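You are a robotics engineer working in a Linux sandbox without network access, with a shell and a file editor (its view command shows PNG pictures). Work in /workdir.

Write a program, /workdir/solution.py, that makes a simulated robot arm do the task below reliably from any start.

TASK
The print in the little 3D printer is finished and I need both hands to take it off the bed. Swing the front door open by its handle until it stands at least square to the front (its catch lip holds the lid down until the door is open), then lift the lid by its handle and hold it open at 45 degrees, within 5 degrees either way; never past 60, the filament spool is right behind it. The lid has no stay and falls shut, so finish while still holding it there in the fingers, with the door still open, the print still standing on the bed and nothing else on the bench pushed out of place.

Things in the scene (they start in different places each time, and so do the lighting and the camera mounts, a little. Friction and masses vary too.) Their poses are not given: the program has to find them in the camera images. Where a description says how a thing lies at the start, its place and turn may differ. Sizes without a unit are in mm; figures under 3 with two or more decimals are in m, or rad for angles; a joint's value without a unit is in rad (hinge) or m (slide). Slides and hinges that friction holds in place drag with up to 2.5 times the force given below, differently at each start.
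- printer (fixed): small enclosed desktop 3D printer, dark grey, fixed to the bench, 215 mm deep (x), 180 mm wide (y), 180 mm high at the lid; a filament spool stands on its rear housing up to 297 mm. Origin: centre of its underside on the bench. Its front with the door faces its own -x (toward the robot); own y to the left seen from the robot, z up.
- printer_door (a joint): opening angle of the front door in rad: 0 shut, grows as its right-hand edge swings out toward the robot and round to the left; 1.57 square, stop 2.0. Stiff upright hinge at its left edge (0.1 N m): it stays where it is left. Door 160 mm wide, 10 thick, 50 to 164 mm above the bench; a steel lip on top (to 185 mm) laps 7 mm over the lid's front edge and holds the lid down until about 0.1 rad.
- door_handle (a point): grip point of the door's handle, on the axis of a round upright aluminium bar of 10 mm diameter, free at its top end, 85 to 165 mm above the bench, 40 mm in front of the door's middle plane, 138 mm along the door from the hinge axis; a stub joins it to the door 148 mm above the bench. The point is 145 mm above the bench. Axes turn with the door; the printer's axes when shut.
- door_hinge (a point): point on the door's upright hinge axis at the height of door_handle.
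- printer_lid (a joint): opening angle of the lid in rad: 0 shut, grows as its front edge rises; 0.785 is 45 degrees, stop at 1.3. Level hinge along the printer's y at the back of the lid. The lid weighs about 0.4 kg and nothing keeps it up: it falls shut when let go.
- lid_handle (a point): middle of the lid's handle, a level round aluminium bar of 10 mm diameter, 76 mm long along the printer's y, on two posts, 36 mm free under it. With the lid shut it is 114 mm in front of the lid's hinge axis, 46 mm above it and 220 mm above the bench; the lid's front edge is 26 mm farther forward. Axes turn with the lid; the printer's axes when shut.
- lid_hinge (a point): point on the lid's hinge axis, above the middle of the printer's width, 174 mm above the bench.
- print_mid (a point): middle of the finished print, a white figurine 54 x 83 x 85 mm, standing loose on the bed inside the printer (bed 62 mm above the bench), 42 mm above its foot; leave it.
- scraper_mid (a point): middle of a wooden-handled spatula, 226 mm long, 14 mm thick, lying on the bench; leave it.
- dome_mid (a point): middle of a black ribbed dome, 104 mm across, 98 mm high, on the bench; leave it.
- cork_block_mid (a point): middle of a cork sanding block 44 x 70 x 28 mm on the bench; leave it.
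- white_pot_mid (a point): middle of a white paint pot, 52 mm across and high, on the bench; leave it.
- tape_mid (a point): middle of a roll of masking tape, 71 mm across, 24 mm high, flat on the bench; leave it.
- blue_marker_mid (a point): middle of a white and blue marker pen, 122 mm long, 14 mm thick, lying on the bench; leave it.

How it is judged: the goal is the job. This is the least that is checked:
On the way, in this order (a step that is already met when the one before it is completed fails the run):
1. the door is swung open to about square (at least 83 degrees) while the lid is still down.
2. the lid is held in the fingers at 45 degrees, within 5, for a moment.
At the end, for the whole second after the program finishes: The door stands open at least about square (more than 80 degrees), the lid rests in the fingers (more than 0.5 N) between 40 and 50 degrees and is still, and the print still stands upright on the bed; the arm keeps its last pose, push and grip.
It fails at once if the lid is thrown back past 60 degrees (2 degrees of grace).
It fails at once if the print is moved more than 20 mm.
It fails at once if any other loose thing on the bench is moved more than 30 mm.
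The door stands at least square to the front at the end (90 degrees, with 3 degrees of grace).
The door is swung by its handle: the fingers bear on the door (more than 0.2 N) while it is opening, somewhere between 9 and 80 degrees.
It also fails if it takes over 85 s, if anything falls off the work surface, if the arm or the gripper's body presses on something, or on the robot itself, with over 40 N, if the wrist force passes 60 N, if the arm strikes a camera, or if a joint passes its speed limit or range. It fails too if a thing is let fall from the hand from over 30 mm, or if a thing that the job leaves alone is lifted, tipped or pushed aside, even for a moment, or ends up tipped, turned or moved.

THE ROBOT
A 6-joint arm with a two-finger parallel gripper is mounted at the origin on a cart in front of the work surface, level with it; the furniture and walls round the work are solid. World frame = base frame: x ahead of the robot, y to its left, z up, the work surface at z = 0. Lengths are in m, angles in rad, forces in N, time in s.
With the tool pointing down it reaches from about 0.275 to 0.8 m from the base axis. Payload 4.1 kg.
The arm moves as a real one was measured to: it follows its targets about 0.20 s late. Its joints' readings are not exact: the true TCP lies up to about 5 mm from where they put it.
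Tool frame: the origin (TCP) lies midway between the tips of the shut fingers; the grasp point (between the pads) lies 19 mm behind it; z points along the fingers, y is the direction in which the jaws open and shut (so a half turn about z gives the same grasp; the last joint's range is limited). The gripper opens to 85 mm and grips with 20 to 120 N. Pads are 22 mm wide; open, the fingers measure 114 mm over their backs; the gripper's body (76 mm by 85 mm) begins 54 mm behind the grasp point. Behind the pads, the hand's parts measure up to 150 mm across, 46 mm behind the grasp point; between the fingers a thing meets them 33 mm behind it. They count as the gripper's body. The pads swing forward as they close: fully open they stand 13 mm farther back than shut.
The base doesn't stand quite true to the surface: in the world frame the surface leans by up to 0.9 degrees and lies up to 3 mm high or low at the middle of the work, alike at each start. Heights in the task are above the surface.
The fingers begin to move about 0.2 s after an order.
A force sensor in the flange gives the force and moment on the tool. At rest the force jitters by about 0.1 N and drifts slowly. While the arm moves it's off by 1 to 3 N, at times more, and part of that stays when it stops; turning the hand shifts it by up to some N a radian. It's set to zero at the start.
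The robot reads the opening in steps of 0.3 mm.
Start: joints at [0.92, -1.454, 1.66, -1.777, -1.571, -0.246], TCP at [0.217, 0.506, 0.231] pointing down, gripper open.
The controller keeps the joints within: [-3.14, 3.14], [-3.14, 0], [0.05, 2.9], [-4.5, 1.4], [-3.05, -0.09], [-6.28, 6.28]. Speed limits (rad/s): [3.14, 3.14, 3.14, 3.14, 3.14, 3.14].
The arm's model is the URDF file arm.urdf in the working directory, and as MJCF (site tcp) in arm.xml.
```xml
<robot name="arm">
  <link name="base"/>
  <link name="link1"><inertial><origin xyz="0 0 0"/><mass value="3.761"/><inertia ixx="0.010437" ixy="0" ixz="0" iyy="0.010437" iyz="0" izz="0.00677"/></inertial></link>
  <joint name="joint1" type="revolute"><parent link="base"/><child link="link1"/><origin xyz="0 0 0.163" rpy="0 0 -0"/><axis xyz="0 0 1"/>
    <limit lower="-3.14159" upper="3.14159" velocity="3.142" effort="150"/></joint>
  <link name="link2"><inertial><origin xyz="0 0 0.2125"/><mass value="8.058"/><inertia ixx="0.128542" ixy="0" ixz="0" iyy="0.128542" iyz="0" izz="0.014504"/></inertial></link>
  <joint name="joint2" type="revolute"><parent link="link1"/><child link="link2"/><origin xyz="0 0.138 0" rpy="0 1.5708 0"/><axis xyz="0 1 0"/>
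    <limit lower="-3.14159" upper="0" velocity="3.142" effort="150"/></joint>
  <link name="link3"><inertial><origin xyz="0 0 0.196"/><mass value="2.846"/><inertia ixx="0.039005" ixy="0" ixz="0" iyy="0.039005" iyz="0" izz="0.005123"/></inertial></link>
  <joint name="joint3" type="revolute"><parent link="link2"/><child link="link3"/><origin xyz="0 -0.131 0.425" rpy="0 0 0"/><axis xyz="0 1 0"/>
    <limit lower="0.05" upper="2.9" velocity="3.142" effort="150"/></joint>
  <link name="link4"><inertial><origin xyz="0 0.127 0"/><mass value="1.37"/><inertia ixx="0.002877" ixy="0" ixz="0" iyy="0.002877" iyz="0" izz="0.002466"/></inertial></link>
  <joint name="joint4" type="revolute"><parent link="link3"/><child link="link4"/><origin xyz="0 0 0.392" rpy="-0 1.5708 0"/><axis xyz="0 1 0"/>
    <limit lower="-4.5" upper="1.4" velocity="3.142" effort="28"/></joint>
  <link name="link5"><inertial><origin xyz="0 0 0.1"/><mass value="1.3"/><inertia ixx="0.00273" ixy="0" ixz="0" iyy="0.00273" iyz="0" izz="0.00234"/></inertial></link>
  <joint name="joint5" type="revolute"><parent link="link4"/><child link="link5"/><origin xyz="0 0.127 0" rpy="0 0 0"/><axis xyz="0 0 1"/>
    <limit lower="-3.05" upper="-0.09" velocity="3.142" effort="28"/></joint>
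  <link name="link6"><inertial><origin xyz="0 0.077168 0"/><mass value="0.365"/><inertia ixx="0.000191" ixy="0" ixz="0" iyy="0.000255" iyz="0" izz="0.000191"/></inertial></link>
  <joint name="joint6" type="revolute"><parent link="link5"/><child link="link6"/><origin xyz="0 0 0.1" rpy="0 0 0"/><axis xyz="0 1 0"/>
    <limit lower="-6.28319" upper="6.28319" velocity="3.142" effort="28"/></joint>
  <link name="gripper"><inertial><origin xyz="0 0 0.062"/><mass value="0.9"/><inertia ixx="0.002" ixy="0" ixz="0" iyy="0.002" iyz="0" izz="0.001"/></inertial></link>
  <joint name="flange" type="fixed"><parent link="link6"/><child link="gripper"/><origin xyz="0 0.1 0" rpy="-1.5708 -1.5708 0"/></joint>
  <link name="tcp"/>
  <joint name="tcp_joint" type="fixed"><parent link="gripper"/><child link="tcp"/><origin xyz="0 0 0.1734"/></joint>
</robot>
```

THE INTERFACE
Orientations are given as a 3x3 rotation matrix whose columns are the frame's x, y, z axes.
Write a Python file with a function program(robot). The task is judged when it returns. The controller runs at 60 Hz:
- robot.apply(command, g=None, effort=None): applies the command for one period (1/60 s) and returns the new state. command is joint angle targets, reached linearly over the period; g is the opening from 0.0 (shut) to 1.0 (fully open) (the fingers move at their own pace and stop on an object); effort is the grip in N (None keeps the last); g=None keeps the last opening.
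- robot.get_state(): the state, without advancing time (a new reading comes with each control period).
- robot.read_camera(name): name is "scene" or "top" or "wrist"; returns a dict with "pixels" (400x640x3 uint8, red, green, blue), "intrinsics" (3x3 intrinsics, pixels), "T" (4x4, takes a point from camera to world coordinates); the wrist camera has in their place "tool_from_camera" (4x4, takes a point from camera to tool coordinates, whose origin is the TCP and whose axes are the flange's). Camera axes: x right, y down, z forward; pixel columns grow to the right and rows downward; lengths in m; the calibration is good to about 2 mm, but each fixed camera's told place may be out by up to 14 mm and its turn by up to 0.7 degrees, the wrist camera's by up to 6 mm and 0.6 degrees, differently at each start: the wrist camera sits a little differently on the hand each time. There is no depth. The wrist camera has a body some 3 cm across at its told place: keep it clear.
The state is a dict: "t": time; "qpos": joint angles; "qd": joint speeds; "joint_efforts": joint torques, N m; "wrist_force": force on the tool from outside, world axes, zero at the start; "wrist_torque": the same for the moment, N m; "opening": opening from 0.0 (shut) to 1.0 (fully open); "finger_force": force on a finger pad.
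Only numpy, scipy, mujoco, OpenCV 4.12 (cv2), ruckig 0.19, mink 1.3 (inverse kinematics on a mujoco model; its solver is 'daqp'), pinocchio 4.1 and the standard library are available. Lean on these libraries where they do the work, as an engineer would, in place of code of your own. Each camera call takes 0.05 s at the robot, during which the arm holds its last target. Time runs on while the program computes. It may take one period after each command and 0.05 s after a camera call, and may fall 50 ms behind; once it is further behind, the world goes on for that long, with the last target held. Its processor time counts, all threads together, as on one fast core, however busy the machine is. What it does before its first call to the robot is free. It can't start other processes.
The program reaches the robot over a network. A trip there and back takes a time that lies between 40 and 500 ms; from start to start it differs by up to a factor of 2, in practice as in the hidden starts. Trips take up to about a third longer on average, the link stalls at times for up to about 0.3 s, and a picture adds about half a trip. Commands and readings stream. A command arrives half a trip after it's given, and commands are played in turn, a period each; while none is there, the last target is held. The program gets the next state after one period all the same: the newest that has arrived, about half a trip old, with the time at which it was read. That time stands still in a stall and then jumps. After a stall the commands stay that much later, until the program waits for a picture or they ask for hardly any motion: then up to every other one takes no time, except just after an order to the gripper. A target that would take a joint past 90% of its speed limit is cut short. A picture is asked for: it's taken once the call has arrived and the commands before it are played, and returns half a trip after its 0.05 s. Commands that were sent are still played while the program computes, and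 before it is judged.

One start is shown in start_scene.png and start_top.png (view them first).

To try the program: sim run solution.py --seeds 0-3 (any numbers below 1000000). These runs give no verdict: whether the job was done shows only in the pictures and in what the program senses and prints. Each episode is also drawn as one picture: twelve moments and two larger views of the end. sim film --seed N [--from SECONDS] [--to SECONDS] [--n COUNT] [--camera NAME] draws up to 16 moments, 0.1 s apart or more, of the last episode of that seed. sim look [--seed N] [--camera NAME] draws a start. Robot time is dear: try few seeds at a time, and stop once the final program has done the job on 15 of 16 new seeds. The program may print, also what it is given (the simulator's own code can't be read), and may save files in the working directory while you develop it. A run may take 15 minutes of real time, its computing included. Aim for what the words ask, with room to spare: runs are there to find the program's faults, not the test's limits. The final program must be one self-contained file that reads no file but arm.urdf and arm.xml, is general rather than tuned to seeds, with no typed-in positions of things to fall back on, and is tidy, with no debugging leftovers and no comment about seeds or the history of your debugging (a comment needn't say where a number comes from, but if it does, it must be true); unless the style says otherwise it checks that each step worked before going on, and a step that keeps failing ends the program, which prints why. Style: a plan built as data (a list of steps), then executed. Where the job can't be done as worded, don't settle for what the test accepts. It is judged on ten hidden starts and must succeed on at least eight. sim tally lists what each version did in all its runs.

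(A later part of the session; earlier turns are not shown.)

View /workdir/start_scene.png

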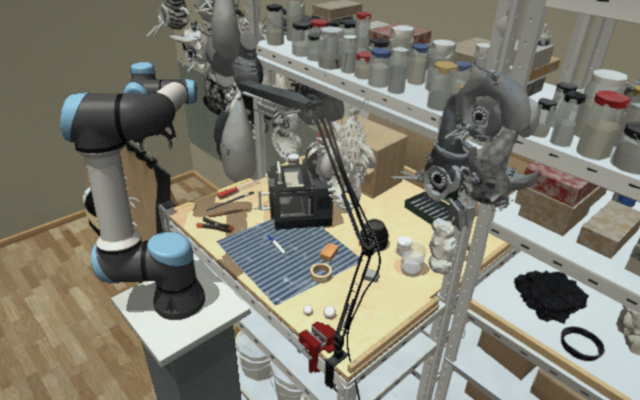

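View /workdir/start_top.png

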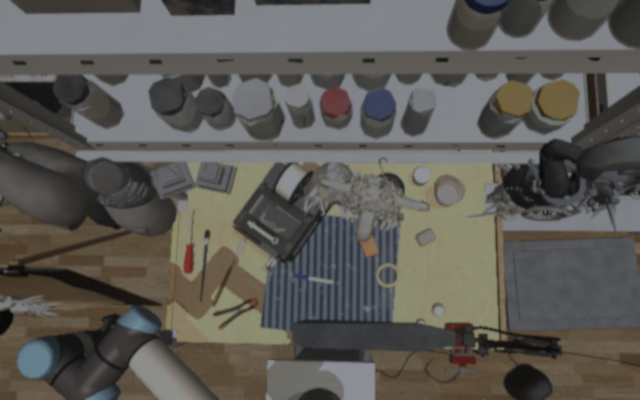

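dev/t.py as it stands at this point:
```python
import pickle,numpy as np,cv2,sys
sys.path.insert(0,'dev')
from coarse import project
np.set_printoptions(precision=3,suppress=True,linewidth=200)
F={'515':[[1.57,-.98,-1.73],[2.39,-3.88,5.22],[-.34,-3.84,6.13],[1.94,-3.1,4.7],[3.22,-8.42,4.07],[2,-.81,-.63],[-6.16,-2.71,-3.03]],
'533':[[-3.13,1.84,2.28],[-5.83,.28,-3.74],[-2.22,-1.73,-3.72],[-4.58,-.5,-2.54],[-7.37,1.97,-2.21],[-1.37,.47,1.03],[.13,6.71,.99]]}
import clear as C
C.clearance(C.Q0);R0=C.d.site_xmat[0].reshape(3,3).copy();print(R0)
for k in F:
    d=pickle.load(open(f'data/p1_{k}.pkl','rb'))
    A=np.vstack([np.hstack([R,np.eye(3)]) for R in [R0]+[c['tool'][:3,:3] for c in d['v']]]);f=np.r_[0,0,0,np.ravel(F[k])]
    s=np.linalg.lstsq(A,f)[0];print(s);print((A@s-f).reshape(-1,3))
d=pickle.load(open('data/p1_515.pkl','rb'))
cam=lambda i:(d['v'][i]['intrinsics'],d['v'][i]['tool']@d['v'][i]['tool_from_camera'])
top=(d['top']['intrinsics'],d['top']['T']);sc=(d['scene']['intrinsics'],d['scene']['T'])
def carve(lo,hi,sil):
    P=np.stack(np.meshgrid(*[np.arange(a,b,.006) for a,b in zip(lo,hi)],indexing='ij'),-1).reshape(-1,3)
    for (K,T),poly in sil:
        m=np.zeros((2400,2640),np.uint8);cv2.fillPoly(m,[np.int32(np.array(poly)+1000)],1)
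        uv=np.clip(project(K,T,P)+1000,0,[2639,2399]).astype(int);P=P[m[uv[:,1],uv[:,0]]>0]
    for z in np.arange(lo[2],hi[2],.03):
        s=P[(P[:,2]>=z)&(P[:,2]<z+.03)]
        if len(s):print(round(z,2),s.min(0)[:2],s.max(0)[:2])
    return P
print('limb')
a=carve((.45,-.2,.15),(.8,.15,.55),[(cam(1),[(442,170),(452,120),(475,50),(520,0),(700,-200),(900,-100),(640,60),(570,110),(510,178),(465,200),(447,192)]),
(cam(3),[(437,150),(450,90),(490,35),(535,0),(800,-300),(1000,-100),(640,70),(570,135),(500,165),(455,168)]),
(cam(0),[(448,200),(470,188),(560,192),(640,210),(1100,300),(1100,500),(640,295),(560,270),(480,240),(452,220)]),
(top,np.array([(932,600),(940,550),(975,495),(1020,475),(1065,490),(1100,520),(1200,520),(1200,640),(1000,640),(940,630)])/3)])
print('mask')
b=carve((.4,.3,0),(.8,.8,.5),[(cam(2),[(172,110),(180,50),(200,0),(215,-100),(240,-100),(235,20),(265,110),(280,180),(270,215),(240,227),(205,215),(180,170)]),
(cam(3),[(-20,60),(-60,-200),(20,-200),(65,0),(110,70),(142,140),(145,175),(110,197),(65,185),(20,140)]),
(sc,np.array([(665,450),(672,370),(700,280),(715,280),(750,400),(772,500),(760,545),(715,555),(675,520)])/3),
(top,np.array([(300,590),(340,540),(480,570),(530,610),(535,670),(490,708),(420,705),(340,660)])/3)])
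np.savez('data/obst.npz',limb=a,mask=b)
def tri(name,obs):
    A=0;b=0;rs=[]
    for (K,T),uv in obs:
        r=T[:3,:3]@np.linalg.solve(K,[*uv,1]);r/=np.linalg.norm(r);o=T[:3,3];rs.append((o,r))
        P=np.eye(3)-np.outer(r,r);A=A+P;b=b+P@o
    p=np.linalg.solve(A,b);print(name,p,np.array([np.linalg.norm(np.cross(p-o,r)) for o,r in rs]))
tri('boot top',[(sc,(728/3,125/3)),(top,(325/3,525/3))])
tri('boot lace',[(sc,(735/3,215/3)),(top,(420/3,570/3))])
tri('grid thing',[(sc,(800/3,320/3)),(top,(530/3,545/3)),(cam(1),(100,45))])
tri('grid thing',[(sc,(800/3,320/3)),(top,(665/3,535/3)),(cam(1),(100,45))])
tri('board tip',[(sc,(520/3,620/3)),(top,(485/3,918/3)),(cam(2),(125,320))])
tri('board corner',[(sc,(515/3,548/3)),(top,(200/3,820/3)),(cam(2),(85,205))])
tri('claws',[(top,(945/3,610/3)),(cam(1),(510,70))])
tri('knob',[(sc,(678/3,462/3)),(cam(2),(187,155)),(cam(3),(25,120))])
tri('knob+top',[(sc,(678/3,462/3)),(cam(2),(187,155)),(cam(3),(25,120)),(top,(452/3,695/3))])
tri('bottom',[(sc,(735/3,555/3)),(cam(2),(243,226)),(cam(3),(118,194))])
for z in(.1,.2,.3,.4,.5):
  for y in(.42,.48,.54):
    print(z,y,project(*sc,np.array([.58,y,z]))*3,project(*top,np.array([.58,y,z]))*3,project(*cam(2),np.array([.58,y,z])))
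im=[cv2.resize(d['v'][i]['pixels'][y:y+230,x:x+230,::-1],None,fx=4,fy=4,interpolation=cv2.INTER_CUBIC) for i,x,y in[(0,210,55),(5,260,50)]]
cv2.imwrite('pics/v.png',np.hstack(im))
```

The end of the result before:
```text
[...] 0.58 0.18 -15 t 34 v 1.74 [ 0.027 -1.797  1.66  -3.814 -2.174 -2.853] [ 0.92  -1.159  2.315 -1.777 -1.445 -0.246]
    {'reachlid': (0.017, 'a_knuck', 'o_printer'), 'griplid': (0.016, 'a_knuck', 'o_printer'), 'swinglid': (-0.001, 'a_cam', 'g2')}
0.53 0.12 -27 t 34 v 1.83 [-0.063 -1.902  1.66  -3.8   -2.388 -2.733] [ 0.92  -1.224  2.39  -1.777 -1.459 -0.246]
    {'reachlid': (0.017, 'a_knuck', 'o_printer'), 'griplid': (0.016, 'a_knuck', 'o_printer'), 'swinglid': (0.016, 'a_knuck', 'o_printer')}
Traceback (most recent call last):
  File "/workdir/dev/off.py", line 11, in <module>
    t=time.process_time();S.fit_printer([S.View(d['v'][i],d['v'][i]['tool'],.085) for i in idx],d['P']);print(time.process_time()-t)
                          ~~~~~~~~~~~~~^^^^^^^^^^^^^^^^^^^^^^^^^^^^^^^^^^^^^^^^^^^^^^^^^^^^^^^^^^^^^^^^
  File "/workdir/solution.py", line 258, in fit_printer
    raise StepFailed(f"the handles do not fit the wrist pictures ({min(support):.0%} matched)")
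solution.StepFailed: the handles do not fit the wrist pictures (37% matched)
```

```bash
cd /workdir; cat > dev/off.py <<'E'
import sys;sys.path[:0]=['.','dev']
import pickle,glob,time,cv2,numpy as np,solution as S
np.set_printoptions(precision=3,suppress=True,linewidth=200);cv2.setNumThreads(1)
fe=S.fit_edges;rows=[]
def f(views,angles,cameras,spread,starts):
    x,s=fe(views,angles,cameras,spread,starts);print((x*1e3).round(1),np.round(s,2));row=[]
    for v,c in zip(views,cameras(x)):
        p,o,h,ok=v.edges(angles,c,2.5);uv=v.pixels(c,p);c0=(uv.min(0)+uv.max(0))/2-105;M=np.array([[3,0,-3*c0[0]],[0,3,-3*c0[1]]])
        im=cv2.warpAffine(np.uint8(np.clip((v.whiteness-3.5)*120,0,255)),M,(630,630));im=cv2.cvtColor(im,cv2.COLOR_GRAY2BGR)
        for a,b,k in zip(uv,h,ok):
            cv2.circle(im,np.int32((a-c0)*3+.5),1,(0,0,255),-1)
            if k:cv2.circle(im,np.int32((b-c0)*3+.5),1,(0,255,0),-1)
        row.append(im)
    rows.append(np.hstack(row));return x,[1]*len(s)
S.fit_edges=f
if __name__=='__main__':
  for fn in sorted(glob.glob('data/p1_*')):
    d=pickle.load(open(fn,'rb'))
    t=time.process_time();S.fit_printer([S.View(d['v'][i],d['v'][i]['tool'],.085) for i in (0,5,6)],d['P']);print(time.process_time()-t)
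  cv2.imwrite('pics/v.png',np.vstack(rows))
E
python dev/off.py
```

View /workdir/pics/v.png

```text
[ -2.    8.7   0.6   2.2 -15.   74.1   2.5  -4.8   0.5   4.8  -9.1  -3.9  -0.    0.2   0.3   0.   -0.1  -0.2  -0.   -0.1  -0.1] [0.37 0.47 0.48]
0.6982777330000001
[ 10.9   4.2  -2.4   2.7  15.6 -14.4   1.6  -2.6   8.    2.1   6.9   1.3   0.5  -0.1  -0.1  -0.6   0.    0.2   0.    0.1  -0.1] [0.45 0.41 0.72]
0.6314493420000002
```

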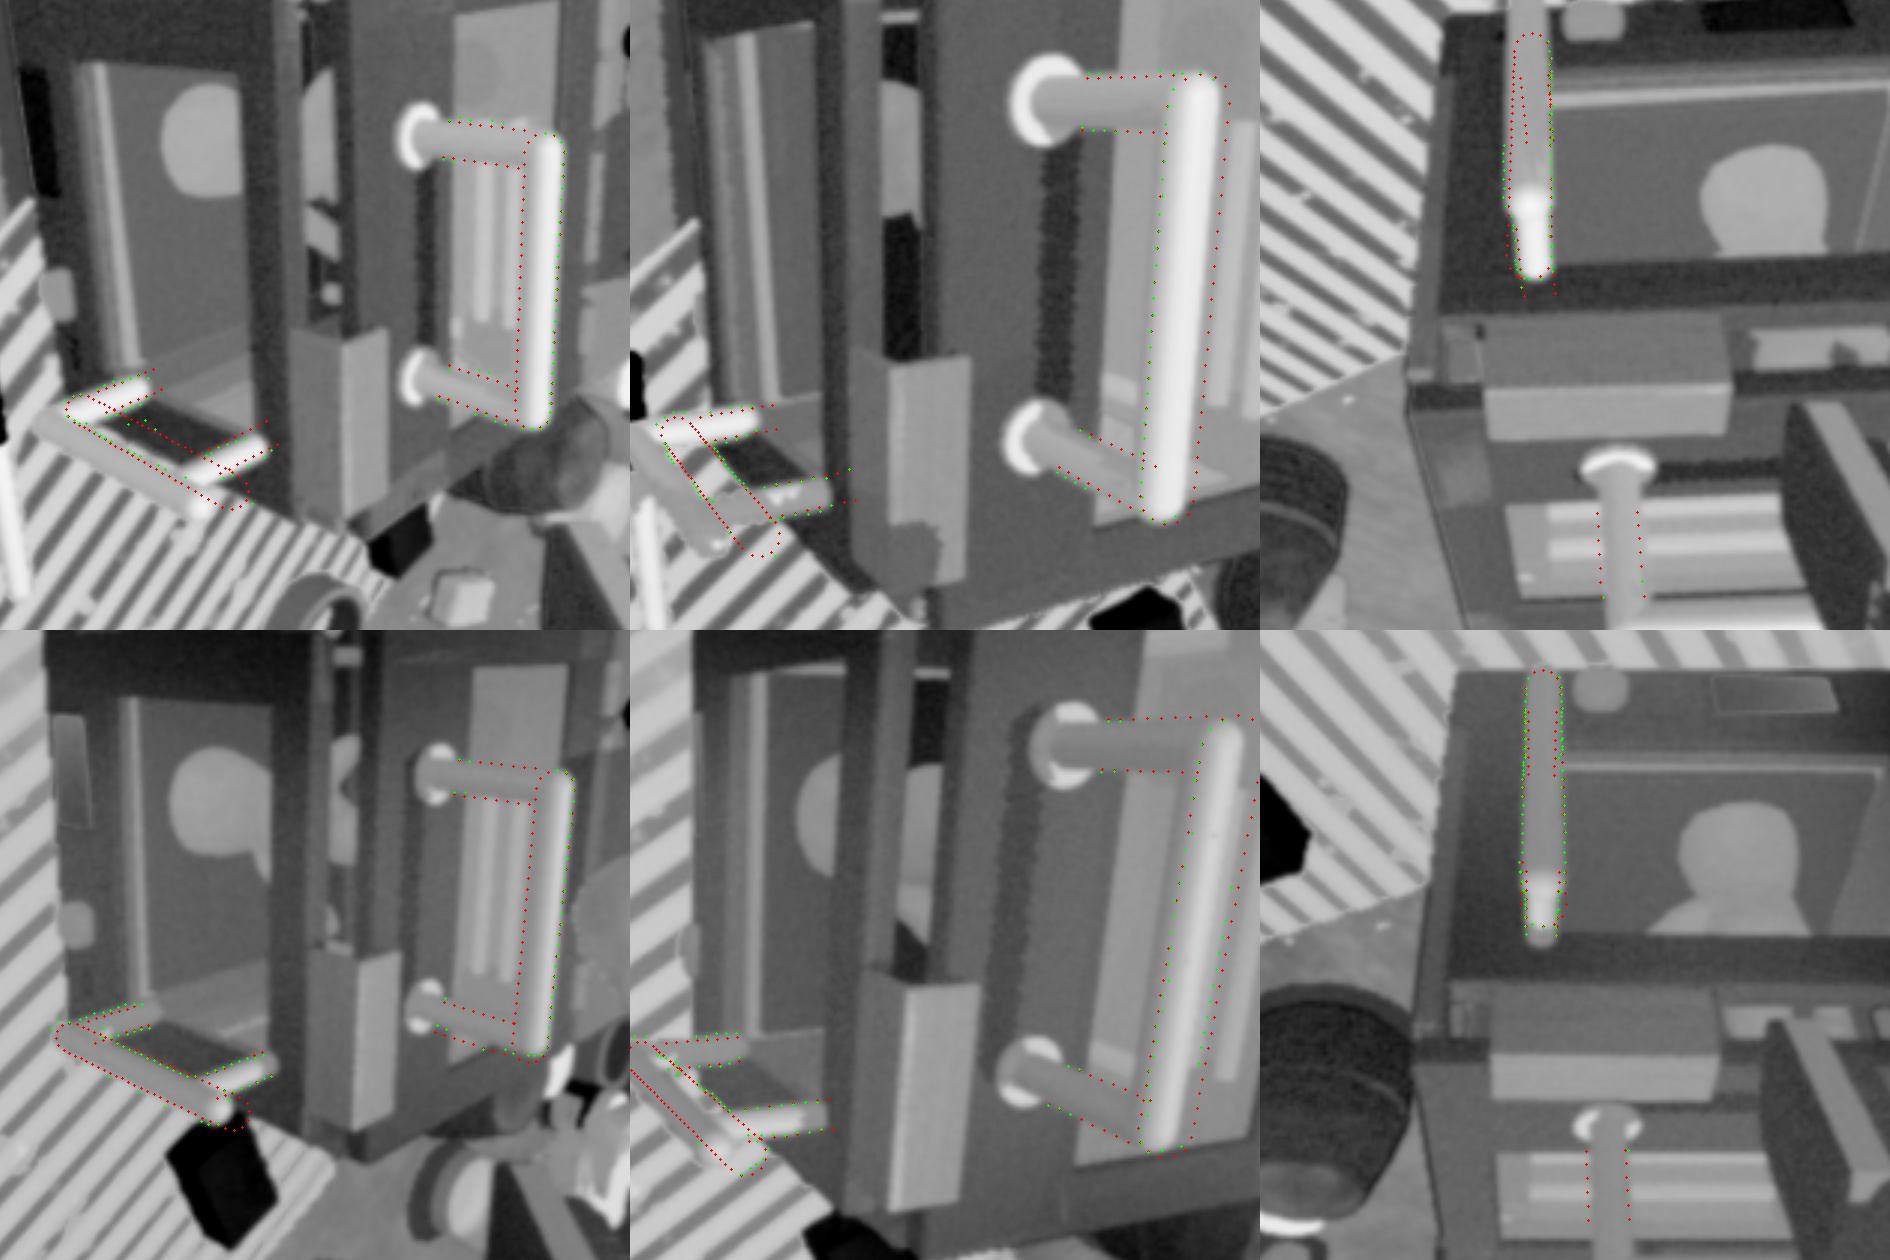

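```bash
cd /workdir; cat > dev/ba.py <<'E'
import sys;sys.path[:0]=['.','dev']
import pickle,numpy as np,solution as S,cv2
from scipy.optimize import least_squares
np.set_printoptions(precision=1,suppress=True,linewidth=200)
d=pickle.load(open('data/p1_515.pkl','rb'))
z=lambda p,o,k=4:(np.array(p)+.5)/k-.5+o
O={0:{k:z(p,(210,55)) for k,p in dict(top=(322,817),bot=(123,707),L=(785,345),R=(771,694),fL=(620,325),fR=(620,648),h=(452,120),wFL=(668,165),wBL=(808,142),bl=(62,98)).items()},
5:{k:z(p,(260,50)) for k,p in dict(top=(182,730),bot=(78,598),L=(823,141),R=(780,675),fL=(628,146),fR=(615,593)).items()},
4:dict(L=(186,14),R=(331,11),fL=(208,77),fR=(330,73),top=(369,192),bot=(362,234),h=(142,137),bl=(208,224)),
3:dict(L=(247,136),R=(288,190),fL=(252,168),fR=(289,227),top=(221,305),bot=(233,333)),
1:dict(L=(302,223),R=(376,259),fL=(305,251),fR=(371,291)),
6:dict(fR=(351,285),R=(356,338),top=(321,200),bot=(321,132),h=(521,237),bl=(459,125))}
def pts(x):
    return dict(L=(0,.038,.22),R=(0,-.038,.22),fL=(0,.038,x[12]),fR=(0,-.038,x[12]),top=(x[13],x[14],x[15]),bot=(x[13],x[14],x[16]),h=x[17:20],bl=x[20:23],wFL=(*x[23:25],.18),wBL=(*x[25:27],.18))
x0=np.r_[np.zeros(12),.182,-.075,-.055,.165,.085,-.035,.083,.165,-.03,.09,0,.01,.06,.09,.06];sig=np.r_[.03,.03,.004,.01,.01,.1,[.004]*3,[.006]*3,[.05]*15]
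def f(x):
    P=d['P']@S.frame(x[:3],x[3:6]);p=pts(x);r=[]
    for i,o in O.items():
        c=d['v'][i];T=np.linalg.inv(c['tool']@c['tool_from_camera']@S.frame(x[6:9],x[9:12]))@P
        r+=list(S.project(c['intrinsics'],S.transform(T,np.array([p[k] for k in o])))-np.array(list(o.values())))
    return np.r_[np.ravel(r),(x-x0)/sig]
s=least_squares(f,x0,x_scale=sig);print(s.fun,s.x[:12]*1e3);print({k:np.array(v)*1e3 for k,v in pts(s.x).items()})
E
python dev/ba.py
```

```text
[-0.2 -1.7  1.3  0.7  0.8 -0.1 -0.4 -0.3 -0.2 -0.4 -0.6 -1.   0.9 -0.1 -0.   0.   0.   0.  -0.2  0.   2.1 -1.   1.7  0.5  0.4  1.7 -0.7  0.1  0.5  0.  -0.7  0.1 -0.9  2.   0.8 -0.5  0.5  0.6 -0.5
 -0.8  2.6 -1.9 -3.6  0.2 -0.9  0.8  0.4 -0.2  0.7 -1.4 -1.2  2.5  1.9  0.7  0.5 -1.3 -4.2 -2.7  0.9  2.4  0.9 -0.2  0.4  1.  -1.5  1.4 -0.2 -1.   1.6  0.9  0.7  2.2 -1.4 -4.1 -1.1  0.1 -1.1 -0.
  0.4  0.  -0.5  0.3  0.5  0.9  2.7  0.6 -0.4 -1.3 -0.  -0.2  0.2  1.1 -0.   0.  -0.1 -0.2 -0.1  0.1 -0.  -0.   0.1 -0.1  0.2  0.1  0.2 -0.2  0.2] [-15.3   9.1   2.2   8.6  27.4  62.2  -1.5  -5.   -0.2  -1.    1.4   6.7]
{'L': array([  0.,  38., 220.]), 'R': array([  0., -38., 220.]), 'fL': array([  0. ,  38. , 179.8]), 'fR': array([  0. , -38. , 179.8]), 'top': array([-72.7, -58.2, 153.9]), 'bot': array([-72.7, -58.2,  80.3]), 'h': array([-31.4,  81.5, 163.2]), 'bl': array([-23.9,  86.7,   9.5]), 'wFL': array([ 17. ,  69.2, 180. ]), 'wBL': array([ 77.7,  69.4, 180. ])}
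```

```bash
cd /workdir; cat > dev/sfm.py <<'E'
import sys;sys.path[:0]=['.','dev']
import pickle,numpy as np,solution as S,cv2
d=pickle.load(open('data/p1_515.pkl','rb'))
ims=[]
for i,x,y in[(4,110,0),(6,255,110),(3,170,110),(1,220,160)]:
    im=cv2.resize(d['v'][i]['pixels'][y:y+240,x:x+320,::-1],None,fx=3,fy=3,interpolation=cv2.INTER_CUBIC)
    ims.append(np.uint8(255*(im/255)**.65))
cv2.imwrite('pics/v.png',np.vstack([np.hstack(ims[:2]),np.hstack(ims[2:])]))
E
python dev/sfm.py
```

View /workdir/pics/v.png

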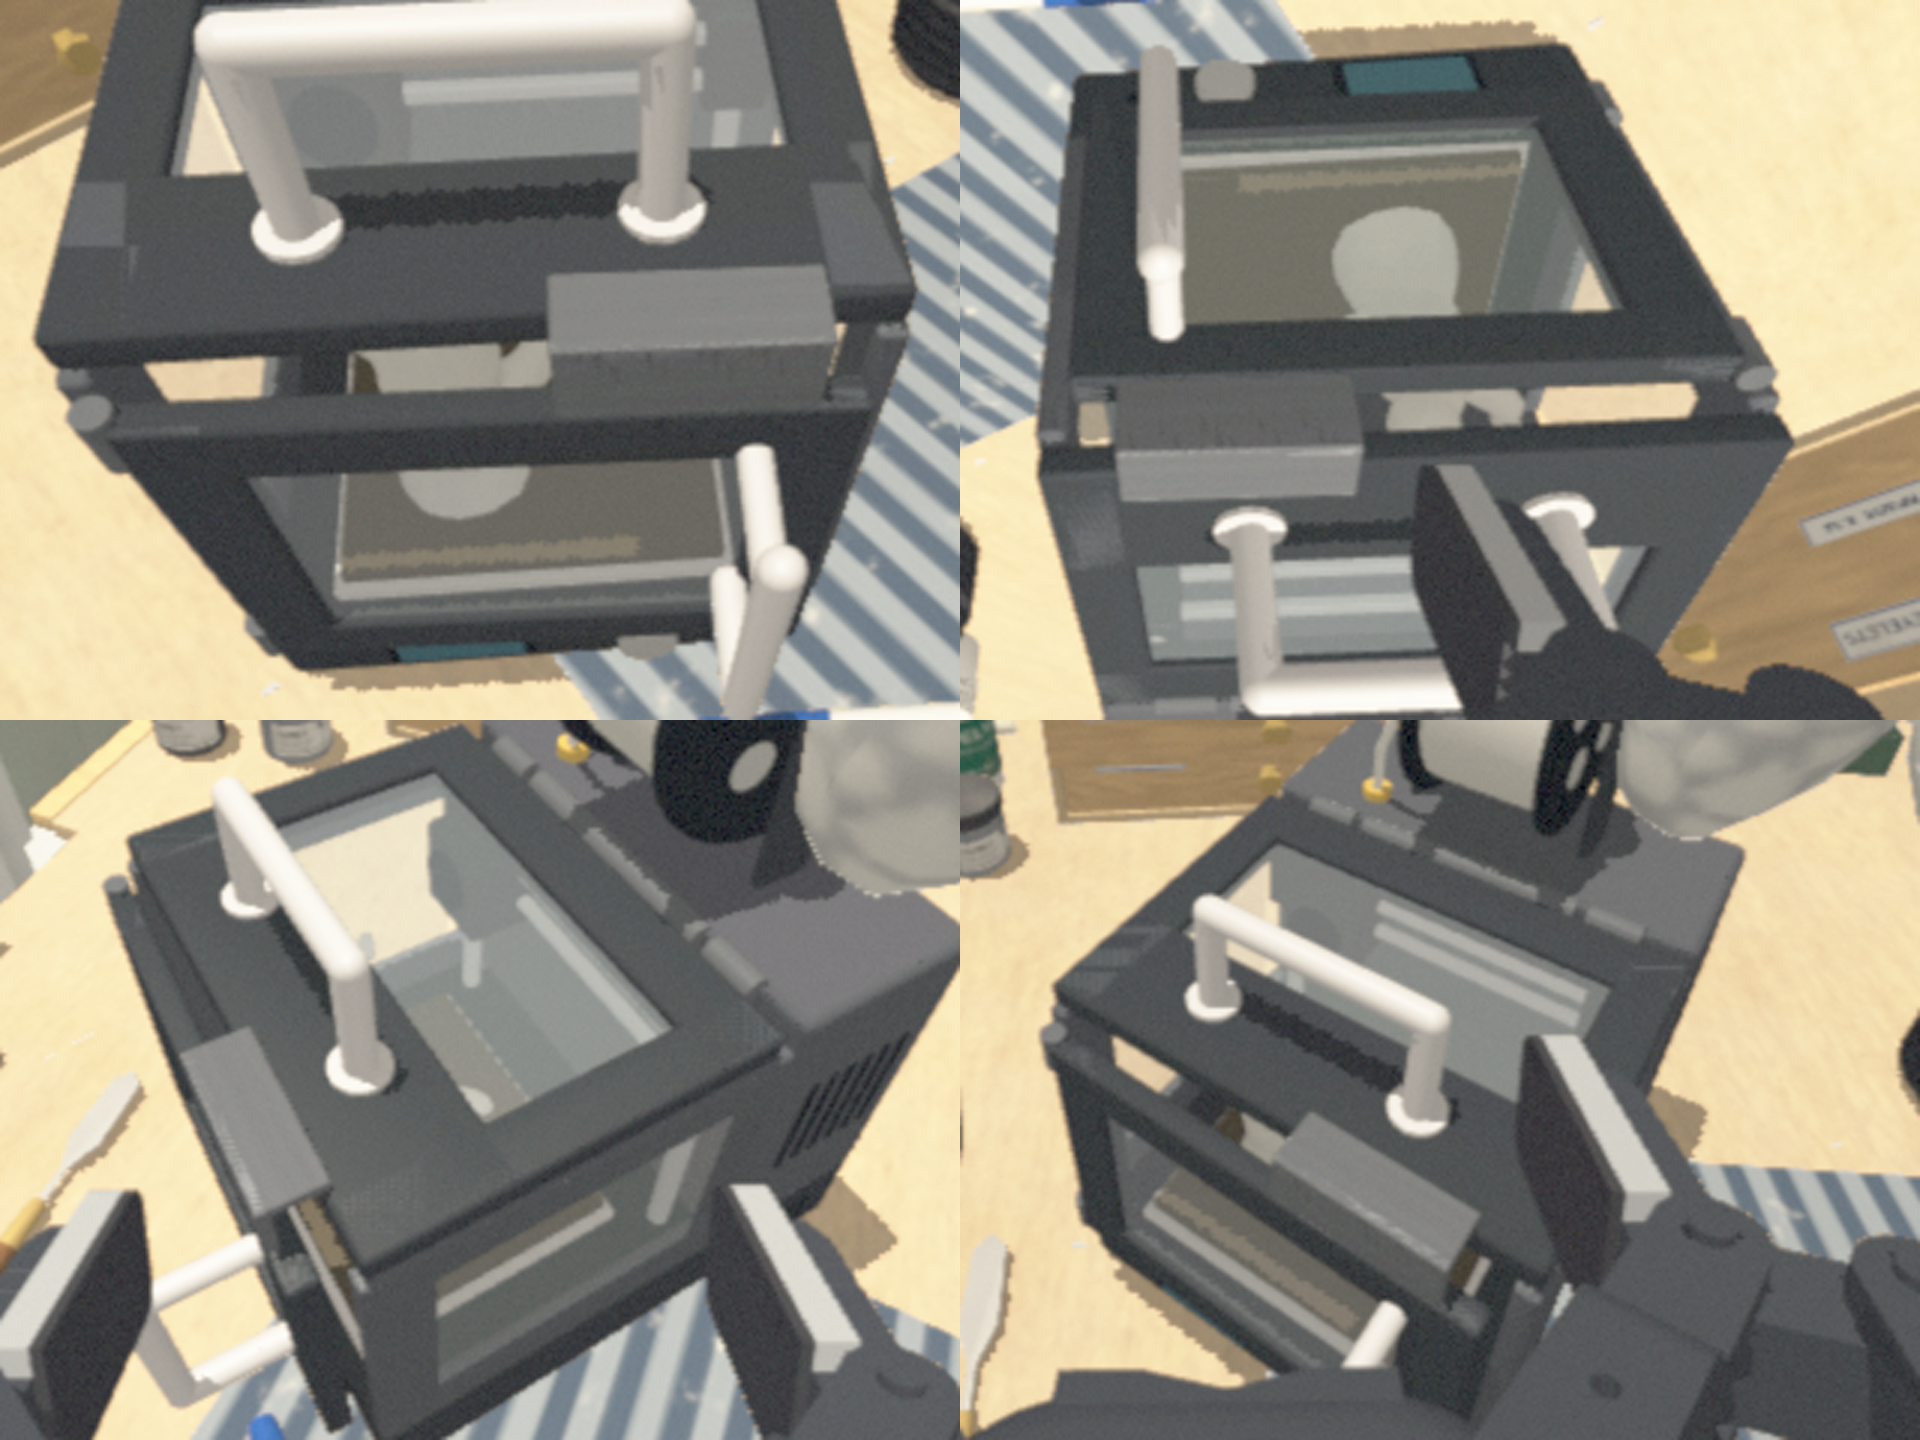

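```bash
cd /workdir; python - <<'E'
s=open('dev/ba.py').read()
a=s.index('4:dict(');b=s.index('def pts')
s=s[:a]+'''4:{k:z(p,(110,0),3) for k,p in dict(L=(228,42),R=(664,24),fL=(296,229),fR=(662,208),top=(782,570),h=(90,411),bl=(296,668),wFL=(165,179),wFR=(790,146),cL=(36,343),cR=(914,287),lip1=(548,277),lip2=(822,266),lip3=(550,353),dw=(245,477)).items()},
6:{k:z(p,(255-320,110),3) for k,p in dict(fR=(1250,527),fL=(1559,513),R=(1268,689),top=(1161,264),bot=(1157,62),h=(1755,378),bl=(1568,44),br=(1078,75),wFL=(1660,546),wFR=(1135,566),cL=(1793,438),cR=(1040,468),lip1=(1357,493),lip2=(1122,500),lip3=(1362,444),dw=(1622,310)).items()},
3:{k:z(p,(170,110-240),3) for k,p in dict(L=(228,793),R=(350,965),fL=(247,896),fR=(361,1066),bot=(183,1388),h=(117,885),wBL=(436,772),wFR=(494,1123),cL=(130,838),cR=(357,1270),lip1=(249,1028),lip2=(329,1187),lip3=(181,1052)).items()},
1:{k:z(p,(220-320,160-240),3) for k,p in dict(L=(1209,910),R=(1430,1018),fL=(1213,999),fR=(1418,1110),h=(1053,1032),wBL=(1277,843),cL=(1057,987),lip1=(1310,1113),lip2=(1479,1215),lip3=(1274,1156),dw=(1108,1115)).items()}}
'''+s[b:]
s=s.replace("wBL=(*x[25:27],.18))","wBL=(*x[25:27],.18),**dict(zip('wFR cL cR lip1 lip2 lip3 dw'.split(),x[27:48].reshape(-1,3))),br=(x[20],-x[21],x[22]))").replace(".09,.06];",".09,.06,[0,0,.18]*7,0,0];").replace("[.05]*15]","[.05]*15,[.2]*21,.01,.05]")
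s=s.replace("r+=list(S.project(c['intrinsics'],S.transform(T,np.array([p[k] for k in o])))","q=S.transform(T,np.array([p[k] for k in o]));q/=q[:,2:];q[:,:2]*=1+x[48]+x[49]*(q[:,:2]**2).sum(1)[:,None];r+=list(S.project(c['intrinsics'],q)")
s+="print(s.x[48:]*1e3)\n"
open('dev/ba.py','w').write(s)
E
python dev/ba.py
```

```text
[ 0.7 -0.5  0.4  0.9  0.2 -0.9 -0.2 -0.3 -0.5 -0.8 -0.2 -0.8  0.2  0.  -0.2  0.5  1.6  1.2 -0.1  0.  -0.1 -0.4 -0.5 -0.1 -0.8 -0.  -0.3 -0.4  0.1 -1.   0.  -0.1 -1.   1.2  1.  -0.4  0.1 -0.1 -0.2
  0.  -0.  -1.   0.3  0.3  0.7  0.1 -0.7 -0.3 -0.2 -0.9  0.4 -0.   0.6  2.3 -0.1 -0.3  0.7  0.2 -0.2 -0.7  0.7 -0.2  0.2  0.7 -0.7  0.8 -1.4  0.7  0.1 -0.8  0.6  0.1  0.3 -0.   0.4  0.2 -0.3  0.1
 -0.3 -0.1  0.  -0.6 -0.2  0.   0.1  1.6 -0.3 -0.4  0.2 -0.5  0.5  0.3  0.1 -0.4  0.8  0.3 -0.3  0.5  1.3  0.3 -0.5  0.4 -0.4  1.3  0.2 -0.2 -1.5 -0.6 -0.2  0.5  0.1  0.4  0.8 -1.  -0.2 -0.   0.2
 -1.   0.3  0.9  0.  -0.1  0.8  0.7 -0.1 -0.1 -0.3 -0.1  0.1 -0.   0.1 -0.7 -1.1 -0.8 -0.1 -0.2 -0.   0.1 -0.5  0.9 -0.8 -0.7 -0.4  0.2  0.5  0.3  1.7  0.7 -0.3 -0.9  0.6  0.1  0.2  1.6 -0.  -0.
 -0.  -0.1 -0.   0.  -0.   0.   0.1 -0.   0.2  0.2  0.2 -0.2  0.1  0.1 -0.3 -0.  -0.1  0.4 -0.  -0.1 -0.4 -0.  -0.1 -0.1  0.  -0.1 -0.3  0.  -0.2 -0.1  0.  -0.2  0.3 -0.2 -0.2 -0.4] [-13.4   7.3   2.1   2.9  16.9  65.   -1.1  -3.8   2.4   0.5   1.1   9.5]
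{'L': array([  0.,  38., 220.]), 'R': array([  0., -38., 220.]), 'fL': array([  0.,  38., 180.]), 'fR': array([  0., -38., 180.]), 'top': array([-76. , -55.1, 159.5]), 'bot': array([-76. , -55.1,  83.9]), 'h': array([-32.9,  81.3, 165.6]), 'bl': array([-23.5,  88.1,   8.5]), 'wFL': array([ 17.8,  68.2, 180. ]), 'wBL': array([ 81.4,  67.5, 180. ]), 'wFR': array([ 23.1, -69.2, 176. ]), 'cL': array([-23.6,  88.3, 176.4]), 'cR': array([-25. , -87.5, 177. ]), 'lip1': array([-21.3, -13.8, 183.7]), 'lip2': array([-22.7, -68. , 183.6]), 'lip3': array([-40.1, -13.5, 183.6]), 'dw': array([-37.5,  55.8, 146.1]), 'br': array([-23.5, -88.1,   8.5])}
[ -1.9 -18.9]
```

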